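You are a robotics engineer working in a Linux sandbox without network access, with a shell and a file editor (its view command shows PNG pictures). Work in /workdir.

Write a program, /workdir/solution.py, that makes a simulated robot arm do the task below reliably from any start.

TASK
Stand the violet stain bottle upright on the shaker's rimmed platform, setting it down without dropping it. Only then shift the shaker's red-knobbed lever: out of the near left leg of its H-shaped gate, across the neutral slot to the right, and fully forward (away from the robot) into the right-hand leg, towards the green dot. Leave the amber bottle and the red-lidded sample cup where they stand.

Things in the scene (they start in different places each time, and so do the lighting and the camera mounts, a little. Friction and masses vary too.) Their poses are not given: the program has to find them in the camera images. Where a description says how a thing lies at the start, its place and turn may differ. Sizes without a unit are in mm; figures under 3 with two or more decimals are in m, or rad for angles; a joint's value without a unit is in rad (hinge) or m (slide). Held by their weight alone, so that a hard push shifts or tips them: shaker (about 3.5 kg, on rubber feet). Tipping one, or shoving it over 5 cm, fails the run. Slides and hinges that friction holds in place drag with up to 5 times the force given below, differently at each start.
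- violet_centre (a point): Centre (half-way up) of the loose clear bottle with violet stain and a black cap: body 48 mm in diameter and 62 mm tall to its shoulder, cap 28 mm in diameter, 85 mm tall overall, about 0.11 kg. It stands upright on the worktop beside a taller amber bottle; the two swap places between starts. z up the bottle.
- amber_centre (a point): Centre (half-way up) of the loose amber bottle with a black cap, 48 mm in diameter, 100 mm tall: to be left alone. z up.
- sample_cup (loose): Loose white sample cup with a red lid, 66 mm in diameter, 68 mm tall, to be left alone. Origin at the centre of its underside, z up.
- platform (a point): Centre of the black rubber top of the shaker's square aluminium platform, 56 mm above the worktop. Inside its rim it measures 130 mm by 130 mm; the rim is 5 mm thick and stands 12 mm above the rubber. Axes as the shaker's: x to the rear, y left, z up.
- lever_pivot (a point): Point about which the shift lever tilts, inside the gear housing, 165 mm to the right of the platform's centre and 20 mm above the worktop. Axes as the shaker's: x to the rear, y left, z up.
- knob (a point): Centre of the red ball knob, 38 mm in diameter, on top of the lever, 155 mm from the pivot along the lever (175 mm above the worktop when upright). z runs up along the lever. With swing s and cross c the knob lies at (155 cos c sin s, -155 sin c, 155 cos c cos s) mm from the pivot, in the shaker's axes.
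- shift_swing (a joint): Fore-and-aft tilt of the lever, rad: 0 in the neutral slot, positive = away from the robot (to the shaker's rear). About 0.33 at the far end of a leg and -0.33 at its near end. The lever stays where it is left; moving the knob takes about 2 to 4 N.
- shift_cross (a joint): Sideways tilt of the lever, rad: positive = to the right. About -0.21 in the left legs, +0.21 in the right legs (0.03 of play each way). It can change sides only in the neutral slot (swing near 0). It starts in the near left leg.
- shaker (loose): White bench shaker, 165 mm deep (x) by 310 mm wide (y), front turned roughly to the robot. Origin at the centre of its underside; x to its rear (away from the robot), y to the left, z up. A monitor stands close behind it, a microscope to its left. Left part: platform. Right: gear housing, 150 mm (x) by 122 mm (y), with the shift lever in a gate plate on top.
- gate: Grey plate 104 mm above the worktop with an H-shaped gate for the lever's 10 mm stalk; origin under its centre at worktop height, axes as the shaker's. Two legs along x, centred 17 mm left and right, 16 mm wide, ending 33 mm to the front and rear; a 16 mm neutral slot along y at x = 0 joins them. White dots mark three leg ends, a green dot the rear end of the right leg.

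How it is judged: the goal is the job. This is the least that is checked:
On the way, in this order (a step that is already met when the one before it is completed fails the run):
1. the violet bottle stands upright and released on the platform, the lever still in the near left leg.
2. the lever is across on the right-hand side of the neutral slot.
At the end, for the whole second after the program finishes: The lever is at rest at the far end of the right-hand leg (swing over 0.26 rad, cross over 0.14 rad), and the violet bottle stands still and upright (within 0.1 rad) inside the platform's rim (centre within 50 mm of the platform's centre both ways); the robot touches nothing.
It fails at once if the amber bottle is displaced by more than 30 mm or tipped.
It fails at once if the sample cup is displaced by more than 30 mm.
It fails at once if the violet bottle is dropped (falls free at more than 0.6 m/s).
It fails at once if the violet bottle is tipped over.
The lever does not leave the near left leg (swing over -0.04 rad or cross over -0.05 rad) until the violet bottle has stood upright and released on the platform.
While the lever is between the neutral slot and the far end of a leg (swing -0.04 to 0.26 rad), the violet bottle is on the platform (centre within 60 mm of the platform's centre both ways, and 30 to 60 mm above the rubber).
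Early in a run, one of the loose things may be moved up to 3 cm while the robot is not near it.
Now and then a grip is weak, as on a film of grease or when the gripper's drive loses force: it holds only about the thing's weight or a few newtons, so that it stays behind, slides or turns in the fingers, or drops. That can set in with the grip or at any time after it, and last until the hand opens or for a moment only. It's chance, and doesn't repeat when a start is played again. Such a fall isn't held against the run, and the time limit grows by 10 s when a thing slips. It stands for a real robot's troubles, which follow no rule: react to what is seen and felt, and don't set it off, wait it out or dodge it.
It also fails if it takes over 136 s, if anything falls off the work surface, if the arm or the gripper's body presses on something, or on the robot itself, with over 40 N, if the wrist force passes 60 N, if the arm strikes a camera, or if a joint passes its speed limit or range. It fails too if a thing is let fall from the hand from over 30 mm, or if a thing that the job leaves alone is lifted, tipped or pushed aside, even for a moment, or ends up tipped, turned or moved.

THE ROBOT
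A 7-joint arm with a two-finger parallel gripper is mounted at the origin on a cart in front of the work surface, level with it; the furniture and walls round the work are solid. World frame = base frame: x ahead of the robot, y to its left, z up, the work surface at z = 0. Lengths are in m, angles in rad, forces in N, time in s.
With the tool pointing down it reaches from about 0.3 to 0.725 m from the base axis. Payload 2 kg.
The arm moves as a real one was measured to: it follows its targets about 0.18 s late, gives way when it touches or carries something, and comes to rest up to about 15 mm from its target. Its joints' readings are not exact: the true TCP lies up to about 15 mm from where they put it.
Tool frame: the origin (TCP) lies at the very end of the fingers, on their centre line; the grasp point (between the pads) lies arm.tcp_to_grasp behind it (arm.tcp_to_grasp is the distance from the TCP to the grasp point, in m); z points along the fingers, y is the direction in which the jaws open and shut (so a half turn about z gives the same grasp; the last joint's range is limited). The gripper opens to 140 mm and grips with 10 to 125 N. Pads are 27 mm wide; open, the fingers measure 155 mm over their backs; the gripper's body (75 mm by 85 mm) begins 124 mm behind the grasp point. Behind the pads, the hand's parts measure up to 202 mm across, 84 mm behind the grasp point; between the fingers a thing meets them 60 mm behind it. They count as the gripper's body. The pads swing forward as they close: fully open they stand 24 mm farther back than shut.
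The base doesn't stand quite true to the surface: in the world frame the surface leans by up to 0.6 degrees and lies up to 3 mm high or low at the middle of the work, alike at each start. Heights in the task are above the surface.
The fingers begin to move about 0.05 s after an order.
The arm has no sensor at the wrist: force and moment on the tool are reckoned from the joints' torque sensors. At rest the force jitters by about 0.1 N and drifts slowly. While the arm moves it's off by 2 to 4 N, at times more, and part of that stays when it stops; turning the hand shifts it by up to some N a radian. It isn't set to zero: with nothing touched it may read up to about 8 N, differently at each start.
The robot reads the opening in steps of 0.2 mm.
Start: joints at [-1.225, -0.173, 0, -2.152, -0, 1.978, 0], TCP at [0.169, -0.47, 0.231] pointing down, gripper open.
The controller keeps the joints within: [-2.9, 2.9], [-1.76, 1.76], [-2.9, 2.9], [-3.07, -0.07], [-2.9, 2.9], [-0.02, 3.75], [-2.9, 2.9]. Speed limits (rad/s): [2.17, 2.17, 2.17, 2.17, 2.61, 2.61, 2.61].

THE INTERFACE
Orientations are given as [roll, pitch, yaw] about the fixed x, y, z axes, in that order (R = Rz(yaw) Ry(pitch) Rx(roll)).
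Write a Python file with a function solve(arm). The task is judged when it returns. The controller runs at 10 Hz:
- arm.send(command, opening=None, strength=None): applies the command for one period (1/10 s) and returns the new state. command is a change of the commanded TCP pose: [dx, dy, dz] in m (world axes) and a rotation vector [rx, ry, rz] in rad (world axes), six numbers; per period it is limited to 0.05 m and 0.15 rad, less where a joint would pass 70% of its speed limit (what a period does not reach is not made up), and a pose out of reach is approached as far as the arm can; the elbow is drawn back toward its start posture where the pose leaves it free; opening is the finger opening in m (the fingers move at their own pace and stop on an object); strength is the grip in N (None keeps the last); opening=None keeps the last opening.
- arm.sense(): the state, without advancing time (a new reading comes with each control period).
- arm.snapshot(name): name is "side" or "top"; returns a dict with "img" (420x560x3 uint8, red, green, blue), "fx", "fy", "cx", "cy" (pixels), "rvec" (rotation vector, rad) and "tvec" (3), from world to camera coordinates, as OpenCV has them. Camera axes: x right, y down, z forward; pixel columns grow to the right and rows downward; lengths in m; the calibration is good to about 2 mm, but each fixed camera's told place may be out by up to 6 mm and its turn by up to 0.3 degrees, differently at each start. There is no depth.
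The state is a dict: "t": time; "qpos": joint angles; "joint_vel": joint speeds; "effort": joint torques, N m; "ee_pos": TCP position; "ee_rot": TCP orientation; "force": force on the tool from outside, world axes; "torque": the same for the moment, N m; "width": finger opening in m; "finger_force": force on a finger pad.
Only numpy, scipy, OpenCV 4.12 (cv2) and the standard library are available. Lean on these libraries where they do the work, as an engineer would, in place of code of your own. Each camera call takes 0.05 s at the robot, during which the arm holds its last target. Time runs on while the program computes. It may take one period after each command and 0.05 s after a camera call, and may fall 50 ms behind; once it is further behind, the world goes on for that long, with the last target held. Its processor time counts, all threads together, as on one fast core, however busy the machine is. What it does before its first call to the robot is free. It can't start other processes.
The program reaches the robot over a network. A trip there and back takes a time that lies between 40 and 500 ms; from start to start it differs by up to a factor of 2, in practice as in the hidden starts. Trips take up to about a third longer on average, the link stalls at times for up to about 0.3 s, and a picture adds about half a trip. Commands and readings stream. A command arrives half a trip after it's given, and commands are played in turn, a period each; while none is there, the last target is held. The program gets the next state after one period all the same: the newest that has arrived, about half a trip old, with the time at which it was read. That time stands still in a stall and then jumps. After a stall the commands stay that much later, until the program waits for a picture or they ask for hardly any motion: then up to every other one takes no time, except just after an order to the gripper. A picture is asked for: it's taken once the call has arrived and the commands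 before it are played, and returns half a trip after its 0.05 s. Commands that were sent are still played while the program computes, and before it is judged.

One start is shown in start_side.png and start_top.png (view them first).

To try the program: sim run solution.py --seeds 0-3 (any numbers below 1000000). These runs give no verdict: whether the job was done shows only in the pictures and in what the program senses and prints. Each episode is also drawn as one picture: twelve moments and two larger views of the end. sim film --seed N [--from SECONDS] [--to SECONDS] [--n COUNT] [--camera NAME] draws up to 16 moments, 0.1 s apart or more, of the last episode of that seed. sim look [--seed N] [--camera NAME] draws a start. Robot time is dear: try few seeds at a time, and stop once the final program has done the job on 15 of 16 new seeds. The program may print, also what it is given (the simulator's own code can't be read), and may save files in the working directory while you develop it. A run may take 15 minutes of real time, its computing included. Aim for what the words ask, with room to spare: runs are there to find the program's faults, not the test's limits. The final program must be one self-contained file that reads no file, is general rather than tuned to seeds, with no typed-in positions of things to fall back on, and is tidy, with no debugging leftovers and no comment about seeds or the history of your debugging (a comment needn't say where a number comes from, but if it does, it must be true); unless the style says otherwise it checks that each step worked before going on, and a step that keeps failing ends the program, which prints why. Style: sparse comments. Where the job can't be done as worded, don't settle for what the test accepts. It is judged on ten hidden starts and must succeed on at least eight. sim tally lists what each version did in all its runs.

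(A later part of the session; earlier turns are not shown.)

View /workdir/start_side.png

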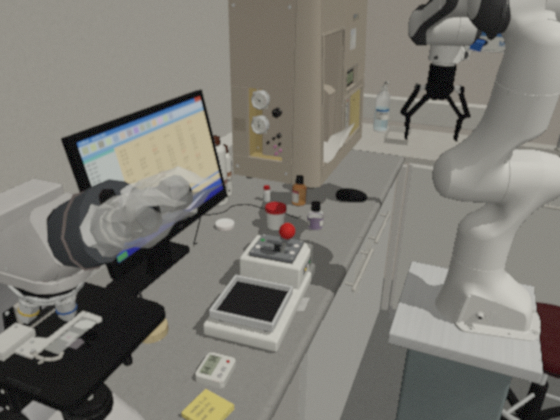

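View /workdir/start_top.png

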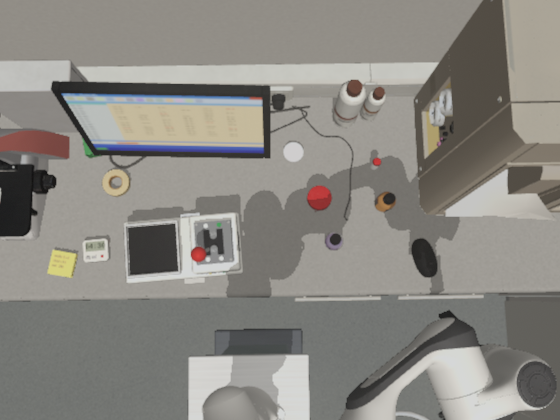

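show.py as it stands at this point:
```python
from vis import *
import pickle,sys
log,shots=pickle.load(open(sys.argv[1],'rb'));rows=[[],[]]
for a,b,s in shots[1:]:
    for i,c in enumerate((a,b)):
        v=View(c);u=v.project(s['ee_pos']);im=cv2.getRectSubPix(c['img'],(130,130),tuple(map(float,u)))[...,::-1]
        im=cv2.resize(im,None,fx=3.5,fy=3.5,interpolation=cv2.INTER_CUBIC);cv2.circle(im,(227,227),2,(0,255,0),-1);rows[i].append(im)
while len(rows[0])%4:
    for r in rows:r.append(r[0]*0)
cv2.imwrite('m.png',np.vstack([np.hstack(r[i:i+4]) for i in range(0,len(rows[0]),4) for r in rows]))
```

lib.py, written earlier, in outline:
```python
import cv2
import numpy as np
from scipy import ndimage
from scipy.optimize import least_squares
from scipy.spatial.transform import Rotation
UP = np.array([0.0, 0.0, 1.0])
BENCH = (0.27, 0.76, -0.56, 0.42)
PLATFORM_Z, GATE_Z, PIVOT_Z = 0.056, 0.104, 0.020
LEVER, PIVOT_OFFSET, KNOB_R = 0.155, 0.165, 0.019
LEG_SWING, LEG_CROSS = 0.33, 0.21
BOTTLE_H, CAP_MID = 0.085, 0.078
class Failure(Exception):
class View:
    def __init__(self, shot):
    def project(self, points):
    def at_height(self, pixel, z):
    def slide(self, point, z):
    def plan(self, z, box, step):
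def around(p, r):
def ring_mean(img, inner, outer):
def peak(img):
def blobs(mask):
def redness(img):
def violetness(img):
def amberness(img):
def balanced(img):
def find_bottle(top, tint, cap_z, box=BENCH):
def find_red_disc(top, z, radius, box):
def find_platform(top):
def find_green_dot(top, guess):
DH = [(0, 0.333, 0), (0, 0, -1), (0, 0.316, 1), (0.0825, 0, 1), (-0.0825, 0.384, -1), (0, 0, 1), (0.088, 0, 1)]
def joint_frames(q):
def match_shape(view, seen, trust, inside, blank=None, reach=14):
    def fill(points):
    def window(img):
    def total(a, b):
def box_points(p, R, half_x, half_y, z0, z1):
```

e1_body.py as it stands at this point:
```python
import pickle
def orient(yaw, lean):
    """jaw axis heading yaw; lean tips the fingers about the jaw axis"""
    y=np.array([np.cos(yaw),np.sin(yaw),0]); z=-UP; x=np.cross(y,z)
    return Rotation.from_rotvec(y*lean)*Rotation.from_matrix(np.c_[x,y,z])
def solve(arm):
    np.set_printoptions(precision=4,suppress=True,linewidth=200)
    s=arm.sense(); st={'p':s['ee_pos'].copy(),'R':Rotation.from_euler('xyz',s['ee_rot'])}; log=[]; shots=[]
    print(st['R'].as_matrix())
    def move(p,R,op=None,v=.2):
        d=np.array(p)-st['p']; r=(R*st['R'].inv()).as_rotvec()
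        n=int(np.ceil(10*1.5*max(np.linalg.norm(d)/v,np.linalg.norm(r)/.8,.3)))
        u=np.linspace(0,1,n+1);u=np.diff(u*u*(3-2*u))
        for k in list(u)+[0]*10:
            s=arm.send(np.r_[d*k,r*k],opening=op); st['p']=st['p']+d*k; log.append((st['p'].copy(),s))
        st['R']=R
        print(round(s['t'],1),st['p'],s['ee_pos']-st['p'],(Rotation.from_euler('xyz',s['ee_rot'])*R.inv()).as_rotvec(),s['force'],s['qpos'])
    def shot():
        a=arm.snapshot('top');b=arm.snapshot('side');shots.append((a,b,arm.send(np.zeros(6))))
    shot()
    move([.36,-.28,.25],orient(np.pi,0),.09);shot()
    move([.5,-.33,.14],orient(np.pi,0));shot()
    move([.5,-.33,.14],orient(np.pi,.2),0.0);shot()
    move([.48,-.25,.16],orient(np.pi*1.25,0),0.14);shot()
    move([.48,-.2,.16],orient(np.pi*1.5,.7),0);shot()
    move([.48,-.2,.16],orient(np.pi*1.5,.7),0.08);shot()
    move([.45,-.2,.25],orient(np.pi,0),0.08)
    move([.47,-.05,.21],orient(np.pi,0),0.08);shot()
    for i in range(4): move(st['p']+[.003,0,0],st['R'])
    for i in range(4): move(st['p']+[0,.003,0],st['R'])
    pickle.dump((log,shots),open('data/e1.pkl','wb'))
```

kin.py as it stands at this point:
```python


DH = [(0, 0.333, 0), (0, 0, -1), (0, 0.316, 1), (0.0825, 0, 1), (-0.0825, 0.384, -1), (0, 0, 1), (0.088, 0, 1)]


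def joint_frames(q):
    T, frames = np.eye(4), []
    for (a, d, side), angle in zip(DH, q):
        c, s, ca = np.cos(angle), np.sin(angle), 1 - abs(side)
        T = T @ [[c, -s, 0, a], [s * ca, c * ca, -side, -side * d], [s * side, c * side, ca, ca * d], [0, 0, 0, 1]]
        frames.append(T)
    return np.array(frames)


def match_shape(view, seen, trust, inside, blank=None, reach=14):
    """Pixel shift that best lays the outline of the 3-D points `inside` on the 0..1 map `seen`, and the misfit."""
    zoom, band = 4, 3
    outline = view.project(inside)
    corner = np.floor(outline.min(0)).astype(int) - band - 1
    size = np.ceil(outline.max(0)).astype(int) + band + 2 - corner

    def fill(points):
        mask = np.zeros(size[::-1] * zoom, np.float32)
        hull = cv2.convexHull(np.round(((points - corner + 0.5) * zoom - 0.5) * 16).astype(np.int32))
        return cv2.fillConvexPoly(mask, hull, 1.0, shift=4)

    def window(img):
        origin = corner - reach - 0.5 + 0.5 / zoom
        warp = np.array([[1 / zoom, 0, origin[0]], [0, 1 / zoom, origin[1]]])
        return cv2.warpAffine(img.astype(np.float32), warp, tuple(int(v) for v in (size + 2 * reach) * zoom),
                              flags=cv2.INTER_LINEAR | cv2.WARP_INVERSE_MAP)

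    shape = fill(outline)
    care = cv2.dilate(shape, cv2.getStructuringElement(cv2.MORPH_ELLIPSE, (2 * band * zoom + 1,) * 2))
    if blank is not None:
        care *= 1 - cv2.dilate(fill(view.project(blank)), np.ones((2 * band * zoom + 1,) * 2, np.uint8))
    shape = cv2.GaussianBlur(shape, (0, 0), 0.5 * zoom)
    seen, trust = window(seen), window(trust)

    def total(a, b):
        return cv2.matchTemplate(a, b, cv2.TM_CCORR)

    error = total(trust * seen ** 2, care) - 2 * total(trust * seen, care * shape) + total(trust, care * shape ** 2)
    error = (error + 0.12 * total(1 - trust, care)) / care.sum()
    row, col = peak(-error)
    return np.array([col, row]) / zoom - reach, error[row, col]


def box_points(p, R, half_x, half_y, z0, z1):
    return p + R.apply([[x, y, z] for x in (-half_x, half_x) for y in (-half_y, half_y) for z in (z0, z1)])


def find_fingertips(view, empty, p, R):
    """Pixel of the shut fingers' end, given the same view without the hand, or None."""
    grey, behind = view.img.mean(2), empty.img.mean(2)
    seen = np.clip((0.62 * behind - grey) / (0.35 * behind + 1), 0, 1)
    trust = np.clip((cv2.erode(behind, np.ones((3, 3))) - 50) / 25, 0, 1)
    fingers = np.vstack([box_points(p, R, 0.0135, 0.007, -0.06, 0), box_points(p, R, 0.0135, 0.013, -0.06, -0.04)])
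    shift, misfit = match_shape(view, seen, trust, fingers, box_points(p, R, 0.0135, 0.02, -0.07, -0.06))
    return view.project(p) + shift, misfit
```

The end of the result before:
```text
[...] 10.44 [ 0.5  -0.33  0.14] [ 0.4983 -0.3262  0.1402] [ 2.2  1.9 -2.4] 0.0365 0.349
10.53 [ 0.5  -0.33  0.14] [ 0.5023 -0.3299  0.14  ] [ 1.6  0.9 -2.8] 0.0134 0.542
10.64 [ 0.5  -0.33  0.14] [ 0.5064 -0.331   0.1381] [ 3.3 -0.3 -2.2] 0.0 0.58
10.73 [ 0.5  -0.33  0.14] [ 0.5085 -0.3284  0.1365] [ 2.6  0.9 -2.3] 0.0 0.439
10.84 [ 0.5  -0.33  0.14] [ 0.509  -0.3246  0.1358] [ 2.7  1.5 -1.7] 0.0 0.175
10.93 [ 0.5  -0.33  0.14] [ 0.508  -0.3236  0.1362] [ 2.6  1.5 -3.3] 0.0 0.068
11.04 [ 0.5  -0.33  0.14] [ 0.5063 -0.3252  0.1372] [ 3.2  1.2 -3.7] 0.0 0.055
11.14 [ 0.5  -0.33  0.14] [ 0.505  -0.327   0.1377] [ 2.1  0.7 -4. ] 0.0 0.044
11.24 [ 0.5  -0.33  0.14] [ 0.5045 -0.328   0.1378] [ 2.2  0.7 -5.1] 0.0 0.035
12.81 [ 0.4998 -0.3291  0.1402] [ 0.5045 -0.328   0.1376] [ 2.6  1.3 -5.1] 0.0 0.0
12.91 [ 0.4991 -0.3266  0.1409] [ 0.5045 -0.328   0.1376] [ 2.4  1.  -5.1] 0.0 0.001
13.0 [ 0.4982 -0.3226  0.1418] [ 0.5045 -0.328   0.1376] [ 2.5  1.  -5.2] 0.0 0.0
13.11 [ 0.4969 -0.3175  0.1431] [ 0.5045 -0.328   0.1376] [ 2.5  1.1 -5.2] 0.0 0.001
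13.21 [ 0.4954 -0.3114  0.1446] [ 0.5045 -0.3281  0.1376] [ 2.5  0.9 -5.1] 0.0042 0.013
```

```bash
cd /workdir; python3 - <<'E'
s=open('e1_body.py').read()
i=s.index("    move([.36,-.28");j=s.index("    pickle.dump")
s=s[:i]+'''    def tilt(yaw,lean,head): return Rotation.from_rotvec(np.array([-np.sin(head),np.cos(head),0])*lean)*orient(yaw,0)
    pi=np.pi
    move([.36,-.28,.26],orient(1.25*pi,0),0);
    move([.54,-.33,.2],tilt(1.5*pi,.6,pi));shot()
    move([.46,-.3,.2],tilt(1.5*pi,.6,pi));shot()
    move([.46,-.3,.2],tilt(1.25*pi,0,pi));shot()
    move([.40,-.22,.2],tilt(1.25*pi,0,pi));shot()
    move([.55,-.18,.22],tilt(1.5*pi,.6,pi));shot()
    move([.40,-.1,.25],tilt(pi,.6,-pi/2));shot()
    move([.50,-.1,.25],tilt(1.5*pi,0,-pi/2));shot()
    move([.58,-.1,.23],tilt(1.5*pi,.5,pi));shot()
'''+s[j:].replace("'data/e1.pkl'","'data/e2_%d.pkl'%int(abs(shots[0][0]['tvec'][0])*1e6)").replace("[0]*10","[0]*10")
open('e2_body.py','w').write(s)
E
cat vis.py e2_body.py > e2.py; sim run e2.py --seeds 5-7 | cut -c1-200; ls data; python3 show.py data/e2_64253.pkl
```

View /workdir/m.png

```text
seed 5: ran (43.18 s)
  peaks (forces smoothed over 0.04 s; joint_speed as a share of its limit): {'wrist_N': 1.15, 'joint_speed': 0.48}
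  printed:
    [[ 0.339  -0.9408  0.0006]
     [-0.9408 -0.339  -0.0016]
     [ 0.0017 -0.     -1.    ]]
    4.6 [ 0.36 -0.28  0.26] [ 0.0013 -0.0053 -0.004 ] [-0.0108  0.0052  0.0171] [-0.9262 -4.0002  0.7386] [-0.8709 -0.3162  0.1888 -2.2261  0.0498  1.9178  0.0602]
    7.5 [ 0.54 -0.33  0.2 ] [-0.0083  0.0064 -0.0029] [ 0.0111  0.0202 -0.0096] [-5.5928 -5.0492 -3.9909] [-0.5123 -0.1073 -0.1399 -2.3691  0.7155  2.6271 -1.2094]
    10.9 [ 0.46 -0.3   0.2 ] [ 0.007  -0.0015 -0.0021] [ 0.0126  0.0072 -0.0172] [-3.1716 -5.0525 -1.064 ] [-0.5638 -0.3061 -0.1404 -2.5739  0.7195  2.6271 -1.2586]
    15.6 [ 0.46 -0.3   0.2 ] [-0.      0.0058 -0.0013] [ 0.0077 -0.02    0.0128] [-2.394  -2.1128 -0.9569] [-0.7331 -0.0254  0.1532 -2.0718  0.0241  2.059   0.1815]
    19.1 [ 0.4  -0.22  0.2 ] [ 0.0028 -0.0043  0.0003] [-0.0019  0.0118  0.0173] [ 0.0027 -3.4166  0.5485] [-0.6209 -0.2613  0.1109 -2.3195  0.0237  2.0504  0.2432]
    23.7 [ 0.55 -0.18  0.22] [-0.0014  0.0007  0.0009] [ 0.0056  0.0184 -0.0109] [-5.5201 -5.0095 -1.7012] [-0.1637 -0.3384 -0.2033 -2.5934  0.3911  2.7835 -0.6929]
    30.0 [ 0.4  -0.1   0.25] [-0.0052 -0.0015 -0.0064] [-0.0282 -0.0069  0.0187] [ 0.0694 -6.576   0.8936] [-0.5086 -0.1732 -0.1134 -2.1796  0.4359  1.6417  0.8201]
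    36.0 [ 0.5  -0.1   0.25] [0.0054 0.0046 0.    ] [ 0.0175  0.0123 -0.0283] [-2.159  -3.8227 -0.0419] [-0.2716 -0.1244  0.0723 -2.046   0.0253  1.9064 -0.1802]
    39.7 [ 0.58 -0.1   0.23] [ 0.0042 -0.0032 -0.0042] [-0.0045  0.0239 -0.0174] [-4.3552 -4.3756 -2.3655] [-0.1896 -0.2611 -0.0091 -2.4643  0.1679  2.6675 -0.3141]
seed 6: ran (43.17 s)
  peaks (forces smoothed over 0.04 s; joint_speed as a share of its limit): {'wrist_N': 1.16, 'joint_speed': 0.48}
  printed:
    [[ 0.3389 -0.9408  0.0006]
     [-0.9408 -0.3389 -0.0016]
     [ 0.0017  0.     -1.    ]]
    4.6 [ 0.36 -0.28  0.26] [ 0.0014 -0.0052 -0.0039] [-0.0101  0.0044  0.0169] [-2.1763  0.9438 -0.4652] [-0.8676 -0.3162  0.1856 -2.2261  0.0498  1.9178  0.0607]
    7.5 [ 0.54 -0.33  0.2 ] [-0.0082  0.0064 -0.0028] [ 0.0109  0.02   -0.0092] [-4.9324  1.3354  0.0137] [-0.5123 -0.1073 -0.1399 -2.369   0.7156  2.6271 -1.2098]
    10.9 [ 0.46 -0.3   0.2 ] [ 0.0069 -0.0015 -0.002 ] [ 0.0126  0.0072 -0.0173] [-5.0816  1.0894  0.2543] [-0.5639 -0.3063 -0.1406 -2.574   0.7194  2.6271 -1.2586]
    15.5 [ 0.46 -0.3   0.2 ] [ 0.      0.0058 -0.0013] [ 0.0077 -0.02    0.0128] [-1.4826  2.5146  0.9907] [-0.7327 -0.0254  0.1528 -2.0717  0.0242  2.0589  0.1816]
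    19.0 [ 0.4  -0.22  0.2 ] [ 0.0028 -0.0043  0.0003] [-0.0019  0.0118  0.0172] [-1.8893  1.5106 -0.1901] [-0.6208 -0.2614  0.1108 -2.3196  0.0237  2.0504  0.2432]
    23.6 [ 0.55 -0.18  0.22] [-0.0014  0.0007  0.0009] [ 0.0056  0.0185 -0.0109] [-5.2769 -0.923   0.0574] [-0.1637 -0.3383 -0.2033 -2.5934  0.391   2.7835 -0.6929]
    30.0 [ 0.4  -0.1   0.25] [-0.0052 -0.0015 -0.0064] [-0.0281 -0.0069  0.0186] [1.5457 1.7466 1.8542] [-0.5086 -0.1732 -0.1135 -2.1797  0.4359  1.6417  0.8201]
    35.9 [ 0.5  -0.1   0.25] [0.0054 0.0046 0.    ] [ 0.0176  0.0124 -0.0284] [-5.5505  2.1836 -0.7245] [-0.2717 -0.1244  0.0723 -2.0459  0.0254  1.9063 -0.1801]
    39.6 [ 0.58 -0.1   0.23] [ 0.0042 -0.0032 -0.0042] [-0.0045  0.024  -0.0174] [-7.0686  0.2546 -0.8039] [-0.1895 -0.2611 -0.009  -2.4643  0.1679  2.6675 -0.3141]
seed 7: ran (41.43 s)
  peaks (forces smoothed over 0.04 s; joint_speed as a share of its limit): {'wrist_N': 1.16, 'joint_speed': 0.48}
  printed:
    [[ 0.3389 -0.9408  0.0006]
     [-0.9408 -0.3389 -0.0016]
     [ 0.0017 -0.     -1.    ]]
    4.4 [ 0.36 -0.28  0.26] [ 0.0015 -0.005  -0.0037] [-0.0093  0.0034  0.0166] [-1.1111 -1.398  -0.9839] [-0.8634 -0.3162  0.1814 -2.2261  0.0498  1.9178  0.0612]
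    7.3 [ 0.54 -0.33  0.2 ] [-0.0081  0.0063 -0.0028] [ 0.0106  0.0198 -0.0088] [-2.7724 -0.5159  0.206 ] [-0.5123 -0.1073 -0.1399 -2.3689  0.7159  2.6271 -1.2106]
    10.5 [ 0.46 -0.3   0.2 ] [ 0.0069 -0.0014 -0.0021] [ 0.0127  0.0073 -0.0172] [-2.5905  0.0015 -1.5362] [-0.5639 -0.3062 -0.1405 -2.5741  0.7195  2.6271 -1.2586]
    15.1 [ 0.46 -0.3   0.2 ] [ 0.      0.0058 -0.0012] [ 0.0077 -0.02    0.0125] [-0.7437 -2.969  -1.41  ] [-0.7298 -0.0255  0.1499 -2.0715  0.024   2.0586  0.1819]
    18.5 [ 0.4  -0.22  0.2 ] [ 0.0027 -0.0043  0.0002] [-0.0013  0.0116  0.0169] [-0.2312 -2.0223  1.0151] [-0.6187 -0.2614  0.1083 -2.3199  0.0237  2.0504  0.2433]
    22.9 [ 0.55 -0.18  0.22] [-0.0014  0.0007  0.0009] [ 0.0055  0.0183 -0.0106] [-2.3145  0.0207 -0.0951] [-0.1637 -0.3383 -0.2033 -2.5934  0.3915  2.7835 -0.6936]
    29.0 [ 0.4  -0.1   0.25] [-0.0052 -0.0016 -0.0063] [-0.028  -0.0069  0.0184] [ 1.6911 -2.4301 -0.051 ] [-0.5089 -0.1732 -0.1134 -2.1796  0.436   1.6416  0.8201]
    34.7 [ 0.5  -0.1   0.25] [0.0055 0.0047 0.    ] [ 0.0173  0.0123 -0.0279] [-2.8733 -1.0476  0.4617] [-0.2713 -0.1244  0.0723 -2.046   0.0251  1.9065 -0.1802]
    38.2 [ 0.58 -0.1   0.23] [ 0.0043 -0.0032 -0.0038] [-0.0044  0.0233 -0.0173] [-2.1077  0.2736 -1.8037] [-0.1887 -0.2618 -0.01   -2.4644  0.168   2.6675 -0.3141]
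seed 5 drawn, picture: /workdir/pics/film_18_5.png
seed 6 drawn, picture: /workdir/pics/film_18_6.png
seed 7 drawn, picture: /workdir/pics/film_18_7.png
3 run
e1.pkl
e2_64253.pkl
e2_88476.pkl
e2_93150.pkl
s0.pkl
s1.pkl
s10.pkl
s11.pkl
s12.pkl
s13.pkl
s2.pkl
s3.pkl
s4.pkl
s5.pkl
s6.pkl
s7.pkl
s8.pkl
s9.pkl
```

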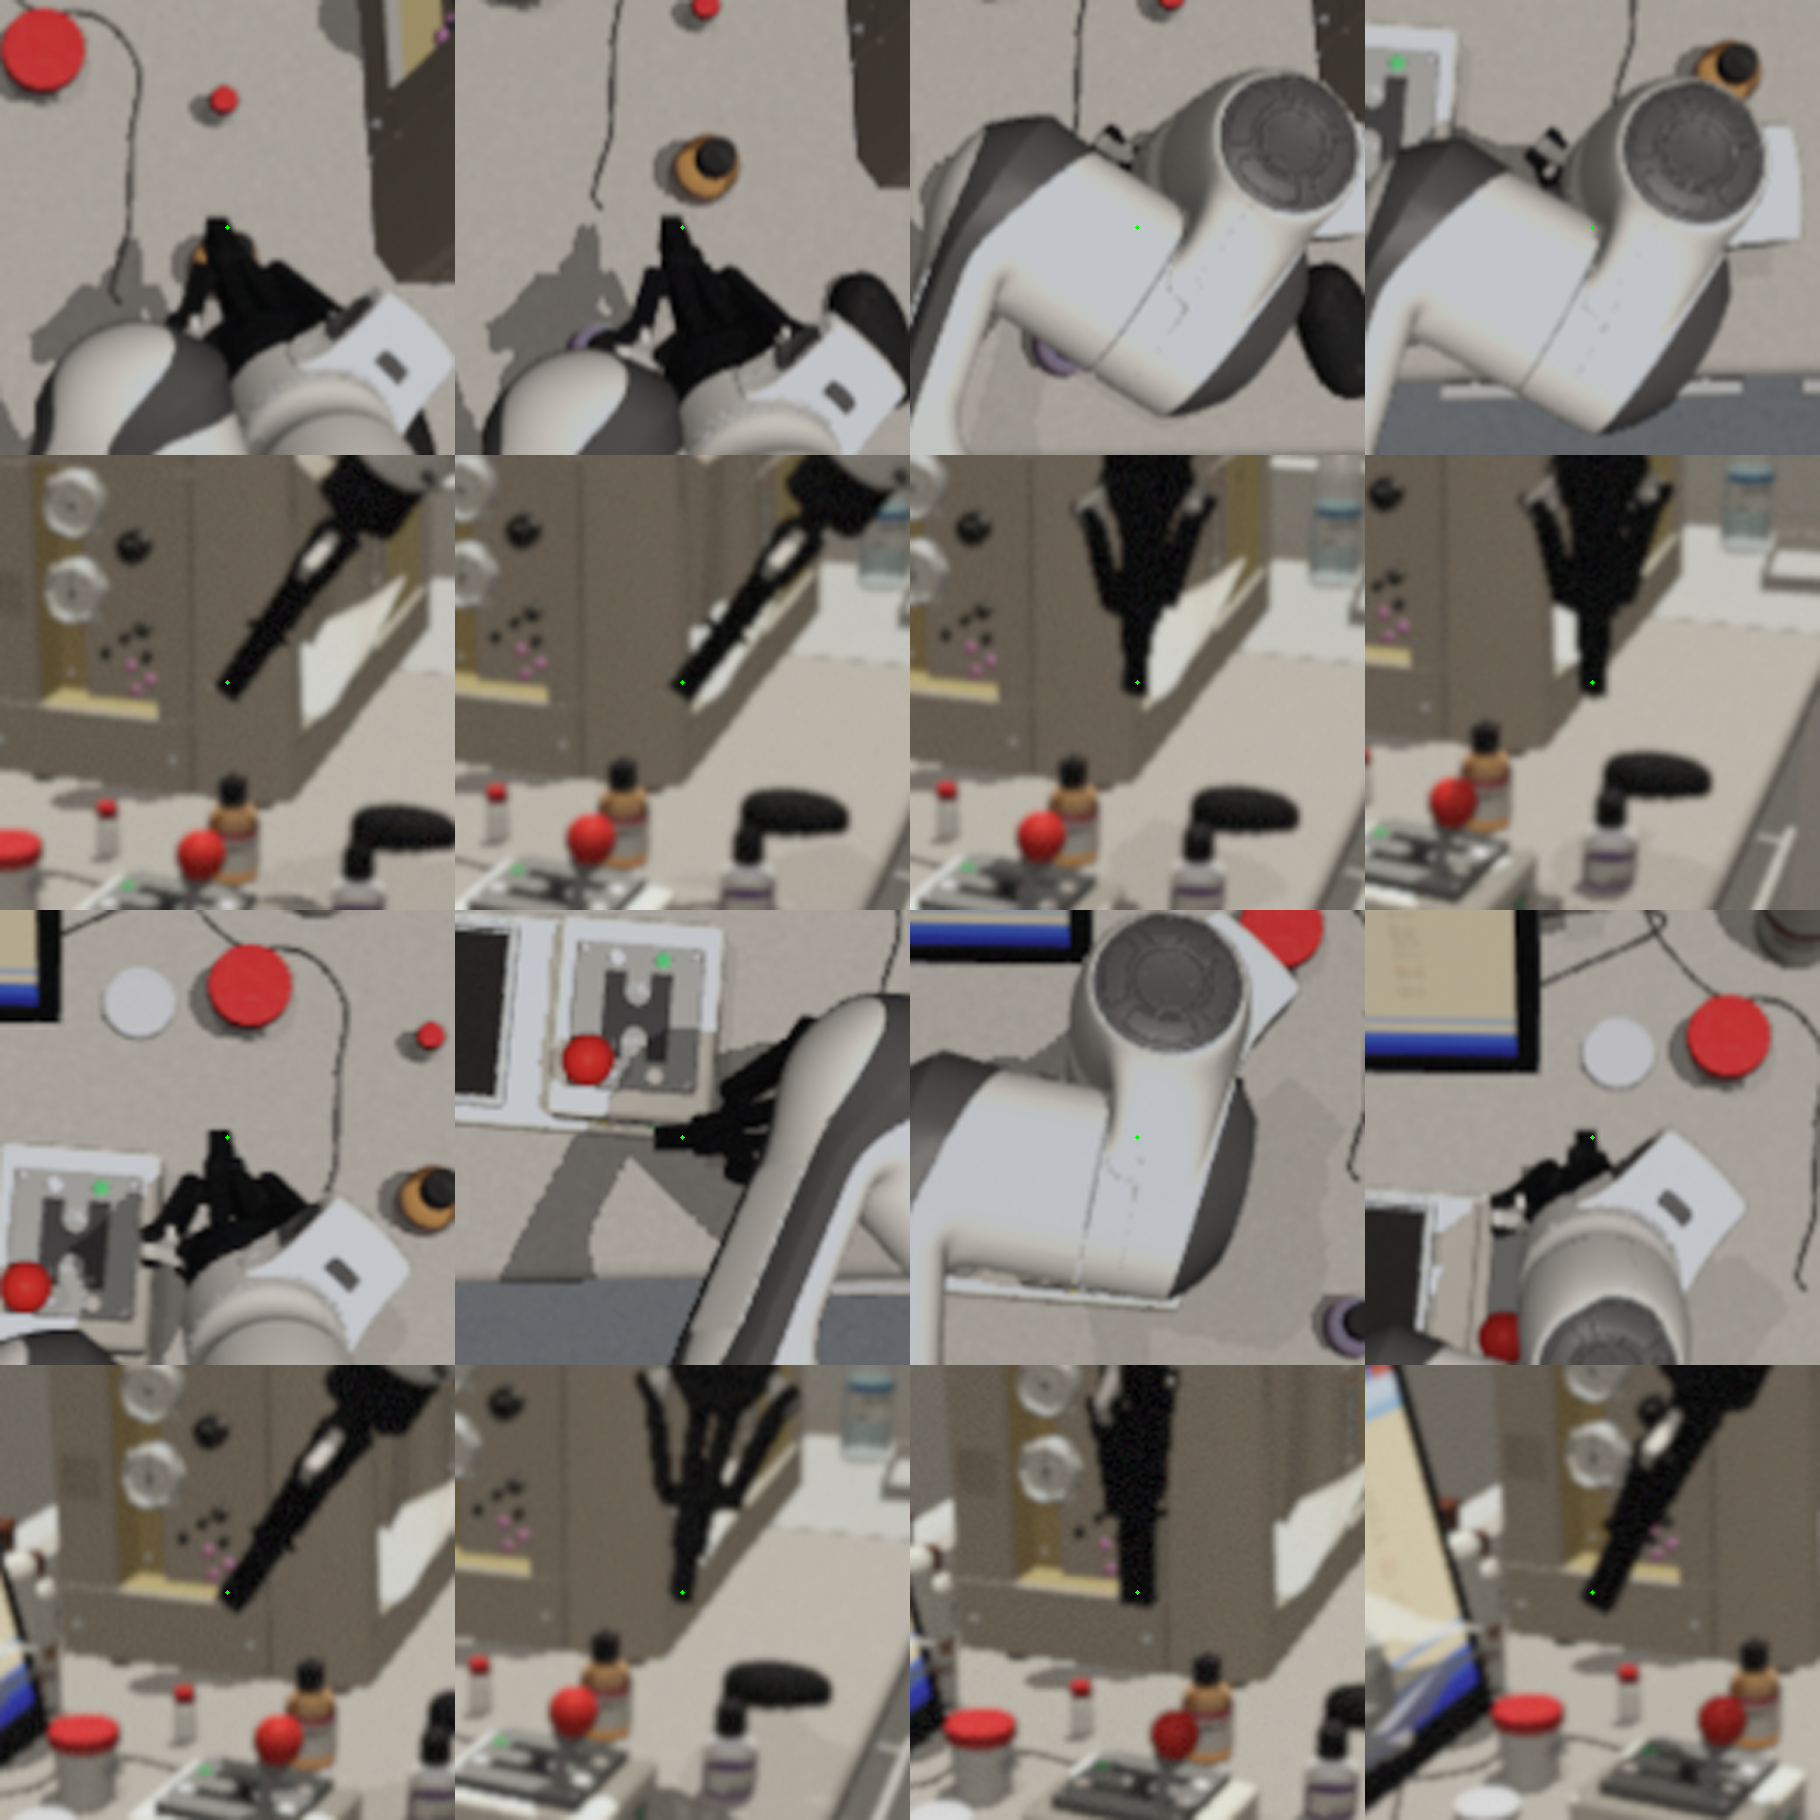

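```bash
cd /workdir; cat >> kin.py <<'E'


def sphere_points(centre, radius):
    lon, lat = np.meshgrid(np.linspace(0, 2 * np.pi, 24), np.linspace(-1.5, 1.5, 13))
    return centre + radius * np.c_[(np.cos(lon) * np.cos(lat)).ravel(), (np.sin(lon) * np.cos(lat)).ravel(), np.sin(lat).ravel()]


def cylinder_points(centre, radius, half_height):
    turn = np.linspace(0, 2 * np.pi, 24)
    return np.vstack([centre + np.c_[radius * np.cos(turn), radius * np.sin(turn), np.full(24, z)]
                      for z in (-half_height, half_height)])


def knob_in_side(side, knob, reach=10):
    seen = np.clip((redness(side.img) - 0.15) / 0.35, 0, 1)
    return match_shape(side, seen, np.ones_like(seen), sphere_points(knob, KNOB_R), reach=reach)


def cap_in_side(side, cap, reach=10):
    seen = np.clip((85 - side.img.max(2)) / 50, 0, 1)
    return match_shape(side, seen, np.ones_like(seen), cylinder_points(cap, 0.014, 0.008), reach=reach)
E
cat vis.py kin.py > lib.py; cat > t3.py <<'E'
from lib import *
import pickle,time,glob
np.set_printoptions(precision=2,suppress=True,linewidth=200)
def scene(t):
    p,yaw=find_platform(t);R=Rotation.from_euler('z',yaw).as_matrix()
    piv=p+R@[0,-.165,0];piv[2]=.02
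    k=find_red_disc(t,.163,.019,around(piv+R@[-.05,.03,0],.06))
    for _ in range(3):k=t.slide(k,.02+np.sqrt(.155**2-np.sum((k-piv)[:2]**2)))
    return k,find_bottle(t,violetness,.077),find_bottle(t,amberness,.092)
for s in range(14):
    d=pickle.load(open(f'data/s{s}.pkl','rb'));t=View(d['top'][0]);S=View(d['side'][0]);k,v,a=scene(t)
    print(s,*['%s %.3f |'%r for r in (knob_in_side(S,k),cap_in_side(S,v),cap_in_side(S,a))])
for f in sorted(glob.glob('data/e2_*')):
    log,shots=pickle.load(open(f,'rb'));T0,S0=View(shots[0][0]),View(shots[0][1]);k,v,a=scene(T0)
    sh=np.median([r[0] for r in (knob_in_side(S0,k),cap_in_side(S0,v),cap_in_side(S0,a))],0);print(f,sh)
    for a,b,s in shots[1:]:
        R=Rotation.from_euler('xyz',s['ee_rot']);p=s['ee_pos']
        u,m=find_fingertips(View(a),T0,p,R);w,n=find_fingertips(View(b),S0,p,R)
        r=least_squares(lambda x:np.r_[T0.project(x)-u,S0.project(x)+sh-w],p)
        print(p,u-T0.project(p),round(m,3),w-sh-S0.project(p),round(n,3),(r.x-p)*1000,r.fun)
E
python3 t3.py
```

```text
0 [1.25 3.75] 0.012 | [0.5  4.75] 0.019 | [1. 5.] 0.144 |
1 [ 0.25 -1.5 ] 0.021 | [0.   0.25] 0.022 | [0.   0.25] 0.094 |
2 [-1.    2.75] 0.022 | [-1.5   3.75] 0.048 | [-1.25  4.25] 0.038 |
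3 [-1.5  -0.75] 0.099 | [-0.5  -0.25] 0.013 | [-7.  -4.5] 0.212 |
4 [-2.25  1.  ] 0.029 | [-3.25  2.25] 0.064 | [-3.  3.] 0.066 |
5 [ 0.25 -0.25] 0.031 | [-0.75  1.75] 0.076 | [-1.    1.75] 0.028 |
6 [-0.5   0.25] 0.023 | [0. 2.] 0.032 | [0.25 1.75] 0.022 |
7 [-1.    0.75] 0.024 | [-0.25  1.5 ] 0.098 | [ 9.   -4.75] 0.169 |
8 [ 1.25 -2.5 ] 0.031 | [ 2. -2.] 0.150 | [ 0.75 -0.5 ] 0.137 |
9 [0.5 4.5] 0.059 | [-0.25  6.  ] 0.148 | [-0.75  5.75] 0.118 |
10 [-0.75  1.25] 0.038 | [-1.25  3.  ] 0.196 | [-3.   2.5] 0.097 |
11 [-7.25 -2.25] 0.030 | [-6.25 -0.25] 0.116 | [-6.    0.25] 0.124 |
12 [-0.75 -0.5 ] 0.039 | [-1.75  0.5 ] 0.015 | [-1.75  1.25] 0.056 |
13 [ 3.25 -0.25] 0.025 | [2.25 1.5 ] 0.050 | [2.25 1.75] 0.051 |
data/e2_64253.pkl [-0.75  1.75]
[ 0.53 -0.32  0.2 ] [-3.5   2.75] 0.053 [1.   0.25] 0.075 [-6.79  9.39  2.96] [-0.03 -0.11  0.14  0.02]
[ 0.47 -0.3   0.2 ] [-3.75  3.25] 0.046 [1.   0.25] 0.068 [-7.26 10.09  3.3 ] [-0.09 -0.32  0.41  0.04]
[ 0.46 -0.29  0.2 ] [  5.25 -14.  ] 0.036 [ 0.  -8.5] 0.116 [ 20.81 -12.54  21.73] [ 1.19  4.08 -5.31 -0.58]
[ 0.4  -0.22  0.2 ] [ -8.75 -14.  ] 0.0 [ 0.75 -8.75] 0.125 [15.75 19.44 32.55] [ 1.75  6.36 -7.74 -0.74]
[ 0.55 -0.18  0.22] [-2.75  3.75] 0.076 [1.5  0.75] 0.08 [-8.35  7.13  1.06] [-0.11 -0.31  0.38  0.06]
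[ 0.39 -0.1   0.24] [-2.5  1. ] 0.052 [ 1.25 -8.5 ] 0.073 [-3.99  6.34 25.42] [ 0.02  0.08 -0.09 -0.01]
[ 0.51 -0.1   0.25] [-1.5  -2.25] 0.087 [0.5  0.25] 0.097 [2.09 2.37 0.49] [ 0.46  1.34 -1.58 -0.23]
[ 0.58 -0.1   0.23] [-2.    4.25] 0.068 [2.  0.5] 0.08 [-9.54  5.35  1.43] [-0.15 -0.39  0.47  0.08]
data/e2_88476.pkl [-0.25  0.75]
[ 0.53 -0.32  0.2 ] [-3.25  5.  ] 0.068 [ 10.75 -14.  ] 0.175 [-25.75  17.14  54.06] [ 0.9   2.68 -3.65 -0.49]
[ 0.47 -0.3   0.2 ] [-4.  1.] 0.047 [ 5.   -6.25] 0.104 [-9.58 12.88 25.66] [ 0.64  2.05 -2.69 -0.32]
[ 0.46 -0.29  0.2 ] [ 14.   -13.75] 0.019 [ -0.75 -11.5 ] 0.213 [ 23.94 -30.67  23.93] [ 0.71  2.23 -3.01 -0.37]
[ 0.4  -0.22  0.2 ] [ -8. -12.] 0.0 [-0.75 -8.25] 0.107 [15.32 18.3  29.17] [ 1.42  4.67 -5.8  -0.65]
[ 0.55 -0.18  0.22] [-3.    2.25] 0.078 [ 11.5  -14.75] 0.135 [-21.9    8.88  50.78] [ 1.36  3.7  -4.74 -0.77]
[ 0.39 -0.1   0.24] [-2.5 -0.5] 0.042 [  1.75 -11.25] 0.127 [-1.98  6.18 32.36] [ 0.22  0.72 -0.85 -0.1 ]
[ 0.51 -0.1   0.25] [ -3.5  -12.75] 0.078 [ -1.5  -14.75] 0.179 [15.01  5.76 40.98] [ 1.31  3.42 -4.21 -0.73]
[ 0.58 -0.1   0.23] [-2.25  2.25] 0.081 [0.   0.75] 0.123 [-4.27  5.69  0.13] [-0.17 -0.42  0.52  0.1 ]
data/e2_93150.pkl [0.   1.75]
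[ 0.53 -0.32  0.2 ] [-2.75  1.5 ] 0.068 [ 0.5  -0.25] 0.068 [-4.33  7.31  3.76] [-0.01 -0.04  0.05  0.01]
[ 0.47 -0.3   0.2 ] [-2.5   2.25] 0.056 [ 0.5 -0.5] 0.067 [-5.13  6.92  4.45] [-0.1  -0.38  0.49  0.06]
[ 0.46 -0.29  0.2 ] [14.   -9.25] 0.01 [ 0.   -9.25] 0.108 [ 17.39 -31.25  17.36] [ 0.39  1.49 -1.95 -0.24]
[ 0.4  -0.22  0.2 ] [ -5.75 -12.25] 0.0 [ 0.5 -8.5] 0.116 [14.37 13.66 29.84] [ 1.28  5.13 -6.25 -0.71]
[ 0.55 -0.18  0.22] [-1.5  7.5] 0.085 [1.   0.25] 0.073 [-13.22   5.11   1.7 ] [-0.68 -2.17  2.66  0.43]
[ 0.39 -0.1   0.24] [ 4.75 -0.5 ] 0.068 [ 1.5 -9.5] 0.098 [  0.27 -10.33  22.28] [-0.03 -0.1   0.12  0.01]
[ 0.51 -0.1   0.25] [3.5 8.5] 0.088 [0. 0.] 0.121 [-10.48  -5.64  -2.27] [-1.17 -3.82  4.49  0.71]
[ 0.58 -0.1   0.23] [-13.5  11.5] 0.081 [1. 0.] 0.077 [-25.88  33.13  14.18] [-0.76 -2.2   2.57  0.48]
```

```bash
cd /workdir; cat > t4.py <<'E'
from lib import *
import pickle,glob
rows=[]
for f in sorted(glob.glob('data/e2_*'))[:2]:
    log,shots=pickle.load(open(f,'rb'))
    for i,ks in ((1,(2,3,6,7)),(0,(1,2,5,6))):
        r=[]
        for k in ks:
            s=shots[k][2];R=Rotation.from_euler('xyz',s['ee_rot']);p=s['ee_pos'];V=View(shots[k][i]);E=View(shots[0][i])
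            u=np.round(V.project(p+R.apply([0,0,-.02]))).astype(int)-22
            g=(V.img.mean(2)/(E.img.mean(2)+1))[u[1]:u[1]+44,u[0]:u[0]+44]
            im=cv2.cvtColor(cv2.resize(np.clip(g*220,0,255).astype(np.uint8),None,fx=10,fy=10,interpolation=cv2.INTER_NEAREST),8)
            for z in(-.06,-.03):
              h=cv2.convexHull(((V.project(box_points(p,R,.0135,.007,z,0))-u+.5)*10).astype(np.int32));cv2.polylines(im,[h],True,(0,255,0))
            r.append(im)
        rows.append(np.hstack(r))
cv2.imwrite('m.png',np.vstack(rows))
E
python3 t4.py
```

View /workdir/m.png

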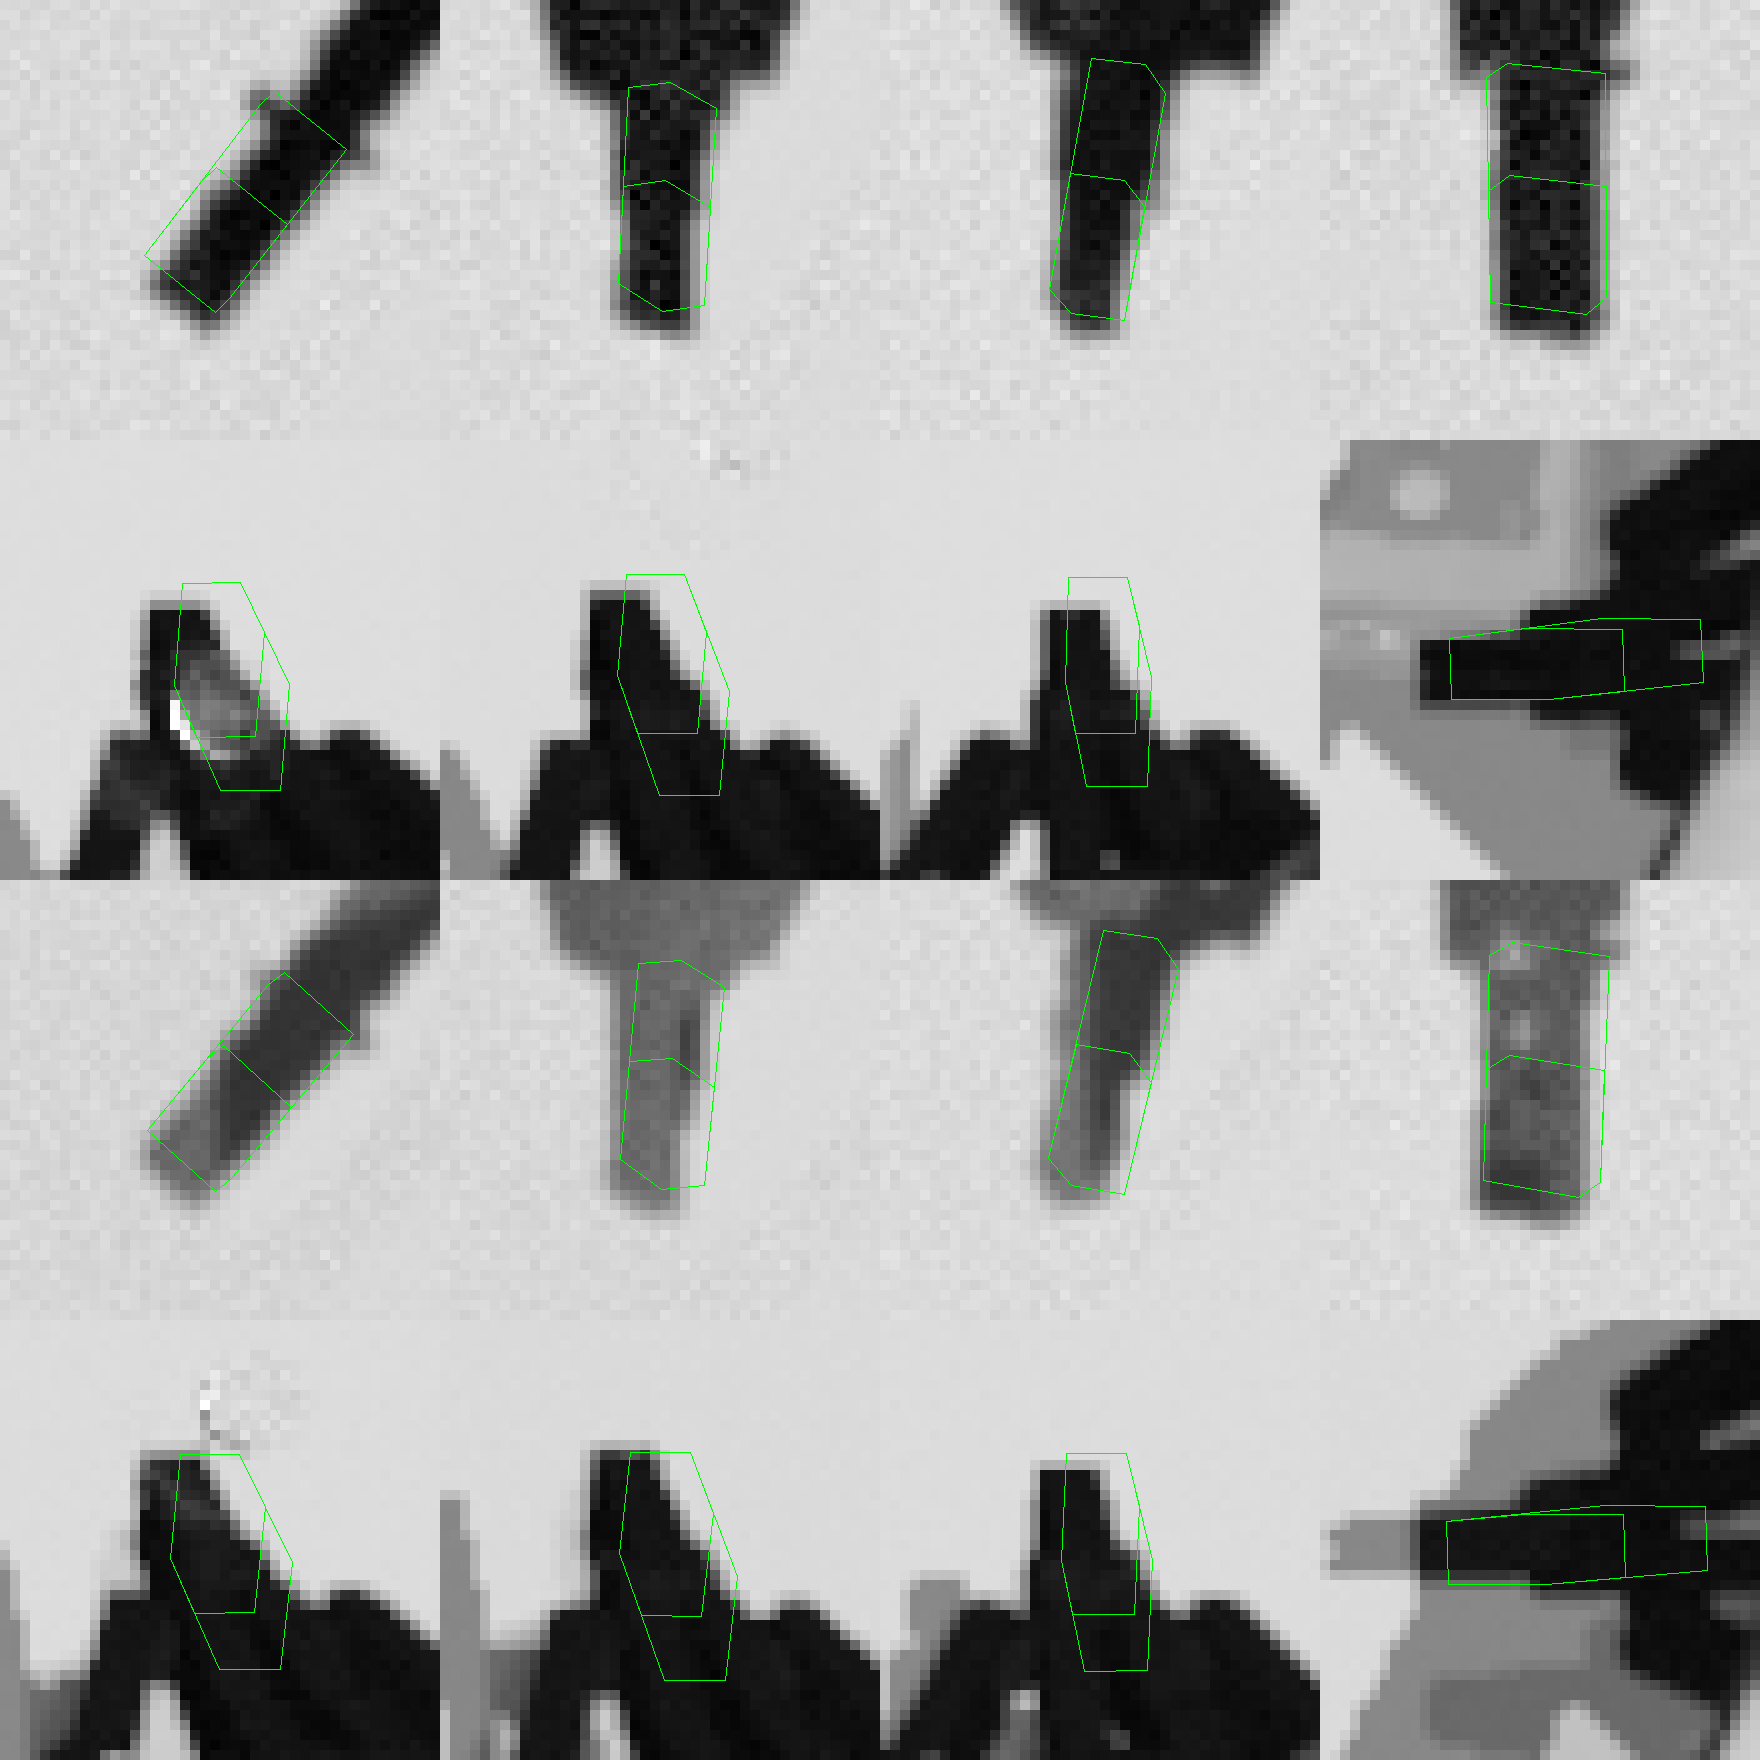

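```bash
cd /workdir; python3 - <<'E'
s=open('kin.py').read()
i=s.index('def find_fingertips');j=s.index('def sphere_points')
s=s[:i]+'''def black_level(grey, pixel):
    patch = cv2.getRectSubPix(grey, (31, 31), (float(pixel[0]), float(pixel[1])))
    return np.percentile(patch, 3)


def find_fingertips(view, empty, p, R):
    """Pixel of the shut fingers' end, given the same view without the hand, or None."""
    grey, behind = view.img.mean(2), empty.img.mean(2)
    black = black_level(grey, view.project(p + R.apply([0, 0, -0.02])))
    cover = (behind - grey) / np.maximum(behind - black, 10)
    seen = np.clip((cover - 0.3) / 0.5, 0, 1)
    trust = np.clip((cv2.erode(behind, np.ones((3, 3))) - black - 12) / 15, 0, 1)
    fingers = box_points(p, R, 0.0125, 0.007, -0.045, 0)
    shift, misfit = match_shape(view, seen, trust, fingers, box_points(p, R, 0.0135, 0.02, -0.07, -0.05), reach=12)
    return view.project(p) + shift, misfit


'''+s[j:]
s=s.replace('''    seen = np.clip((85 - side.img.max(2)) / 50, 0, 1)
''','''    grey = side.img.max(2)
    seen = np.clip((black_level(grey, side.project(cap)) + 55 - grey) / 40, 0, 1)
''').replace("(redness(side.img) - 0.15) / 0.35","(redness(side.img) - 0.15) / 0.25")
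open('kin.py','w').write(s)
E
cat vis.py kin.py > lib.py; python3 t3.py
```

```text
0 [1.25 3.75] 0.009 | [0.5  4.75] 0.010 | [1. 5.] 0.147 |
1 [ 0.25 -1.5 ] 0.013 | [0. 0.] 0.012 | [0.   0.25] 0.098 |
2 [-1.    2.75] 0.014 | [-1.5   3.75] 0.034 | [-1.5   4.25] 0.031 |
3 [-1.25 -0.75] 0.102 | [-0.25 -0.25] 0.007 | [-6.75 -4.5 ] 0.208 |
4 [-2.25  1.  ] 0.017 | [-3.25  2.25] 0.046 | [-3.  3.] 0.048 |
5 [ 0.25 -0.25] 0.041 | [-0.75  1.75] 0.081 | [-1.    1.75] 0.017 |
6 [-0.5   0.25] 0.015 | [0. 2.] 0.036 | [0.25 1.75] 0.014 |
7 [-1.    0.75] 0.016 | [-0.25  1.25] 0.032 | [-0.25  2.25] 0.116 |
8 [ 1.25 -2.5 ] 0.017 | [ 0.75 -0.5 ] 0.193 | [ 0.75 -0.5 ] 0.026 |
9 [0.5 4.5] 0.039 | [0. 6.] 0.027 | [-0.75  5.5 ] 0.018 |
10 [-0.75  1.25] 0.020 | [-1.5   2.75] 0.037 | [-4.5   2.75] 0.213 |
11 [-7.25 -2.25] 0.015 | [-6.25 -0.25] 0.047 | [-6.    0.25] 0.025 |
12 [-0.75 -0.5 ] 0.029 | [-1.75  0.5 ] 0.003 | [-1.75  1.25] 0.062 |
13 [ 3.25 -0.25] 0.017 | [2.  1.5] 0.050 | [2.25 1.75] 0.052 |
data/e2_64253.pkl [-0.75  1.75]
[ 0.53 -0.32  0.2 ] [-3.25  2.5 ] 0.004 [0.75 0.5 ] 0.032 [-5.9   8.57  1.77] [-0.05 -0.15  0.19  0.02]
[ 0.47 -0.3   0.2 ] [-3.5  2. ] 0.008 [0.75 0.5 ] 0.026 [-4.91  8.94  2.  ] [ 0.    0.01 -0.01 -0.  ]
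[ 0.46 -0.29  0.2 ] [12.  0.] 0.0 [-0.25  0.25] 0.05 [  4.06 -30.29 -11.93] [-0.38 -1.34  1.73  0.17]
[ 0.4  -0.22  0.2 ] [-6.25 -7.75] -0.0 [0.5 0. ] 0.052 [ 8.92 12.49  4.58] [ 1.07  3.95 -4.76 -0.44]
[ 0.55 -0.18  0.22] [-2.5  3. ] 0.006 [1.5  0.75] 0.023 [-7.11  6.27  0.74] [-0.02 -0.06  0.07  0.01]
[ 0.39 -0.1   0.24] [-3.75  0.75] 0.019 [ 0.25 -0.5 ] 0.027 [-2.36  8.62  4.76] [ 0.06  0.22 -0.25 -0.02]
[ 0.51 -0.1   0.25] [11.75  1.  ] 0.01 [0.75 0.5 ] 0.024 [  2.61 -26.49 -11.49] [-0.53 -1.57  1.87  0.26]
[ 0.58 -0.1   0.23] [-2.    3.75] 0.007 [2.   0.75] 0.023 [-8.69  5.12  0.66] [-0.07 -0.18  0.21  0.04]
data/e2_88476.pkl [-0.25  1.25]
[ 0.53 -0.32  0.2 ] [-3.75  0.25] 0.015 [-1.  1.] 0.015 [-0.32  8.86 -0.53] [-0.01 -0.04  0.05  0.01]
[ 0.47 -0.3   0.2 ] [-3.5  -0.25] 0.006 [-1.    0.75] 0.02 [0.54 8.22 0.13] [ 0.02  0.06 -0.08 -0.01]
[ 0.46 -0.29  0.2 ] [-11. -12.] 0.0 [-1.75  0.5 ] 0.038 [16.86 22.55  4.98] [ 1.53  4.74 -6.13 -0.78]
[ 0.4  -0.22  0.2 ] [-11.25  -6.  ] -0.0 [-1.25  0.75] 0.023 [ 6.88 24.57  5.88] [ 0.91  3.03 -3.71 -0.41]
[ 0.55 -0.18  0.22] [-2.75  1.25] 0.006 [-0.25  1.5 ] 0.016 [-2.33  6.33 -2.1 ] [-0.03 -0.08  0.1   0.02]
[ 0.39 -0.1   0.24] [-4.  -0.5] 0.025 [-1.5  -0.25] 0.017 [1.12 9.06 3.44] [-0.01 -0.02  0.02  0.  ]
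[ 0.51 -0.1   0.25] [-6. -4.] 0.002 [-1.   1.5] 0.013 [ 4.63 11.74 -0.1 ] [ 0.76  2.03 -2.44 -0.41]
[ 0.58 -0.1   0.23] [-2.5   1.75] 0.005 [-0.25  1.75] 0.015 [-3.    5.98 -2.69] [-0.09 -0.23  0.28  0.05]
data/e2_93150.pkl [0.   1.75]
[ 0.53 -0.32  0.2 ] [-2.25  0.5 ] 0.002 [0.25 0.  ] 0.021 [-2.11  5.7   2.24] [ 0.05  0.17 -0.22 -0.03]
[ 0.47 -0.3   0.2 ] [-2.25  0.  ] 0.004 [0.5 0. ] 0.025 [-1.45  5.46  2.25] [ 0.12  0.45 -0.57 -0.07]
[ 0.46 -0.29  0.2 ] [12.  0.] 0.0 [-0.75 -0.5 ] 0.037 [  5.35 -29.52  -9.76] [-0.38 -1.5   1.94  0.23]
[ 0.4  -0.22  0.2 ] [-12.    0.5] -0.0 [0. 0.] 0.032 [-4.81 28.85 11.37] [ 0.23  0.95 -1.14 -0.12]
[ 0.55 -0.18  0.22] [-1.5   1.75] 0.005 [1.  0.5] 0.021 [-4.42  3.51  0.37] [ 0.01  0.02 -0.03 -0.  ]
[ 0.39 -0.1   0.24] [-2.25 -0.25] 0.003 [-0.25 -0.75] 0.025 [-0.2   5.1   3.96] [ 0.05  0.18 -0.21 -0.02]
[ 0.51 -0.1   0.25] [-5.5  2.5] 0.057 [0.   0.25] 0.03 [-6.1  12.8   4.44] [-0.09 -0.29  0.34  0.06]
[ 0.58 -0.1   0.23] [-1.75  1.75] 0.004 [1.  0.5] 0.022 [-4.63  4.01  0.72] [ 0.02  0.06 -0.08 -0.01]
```

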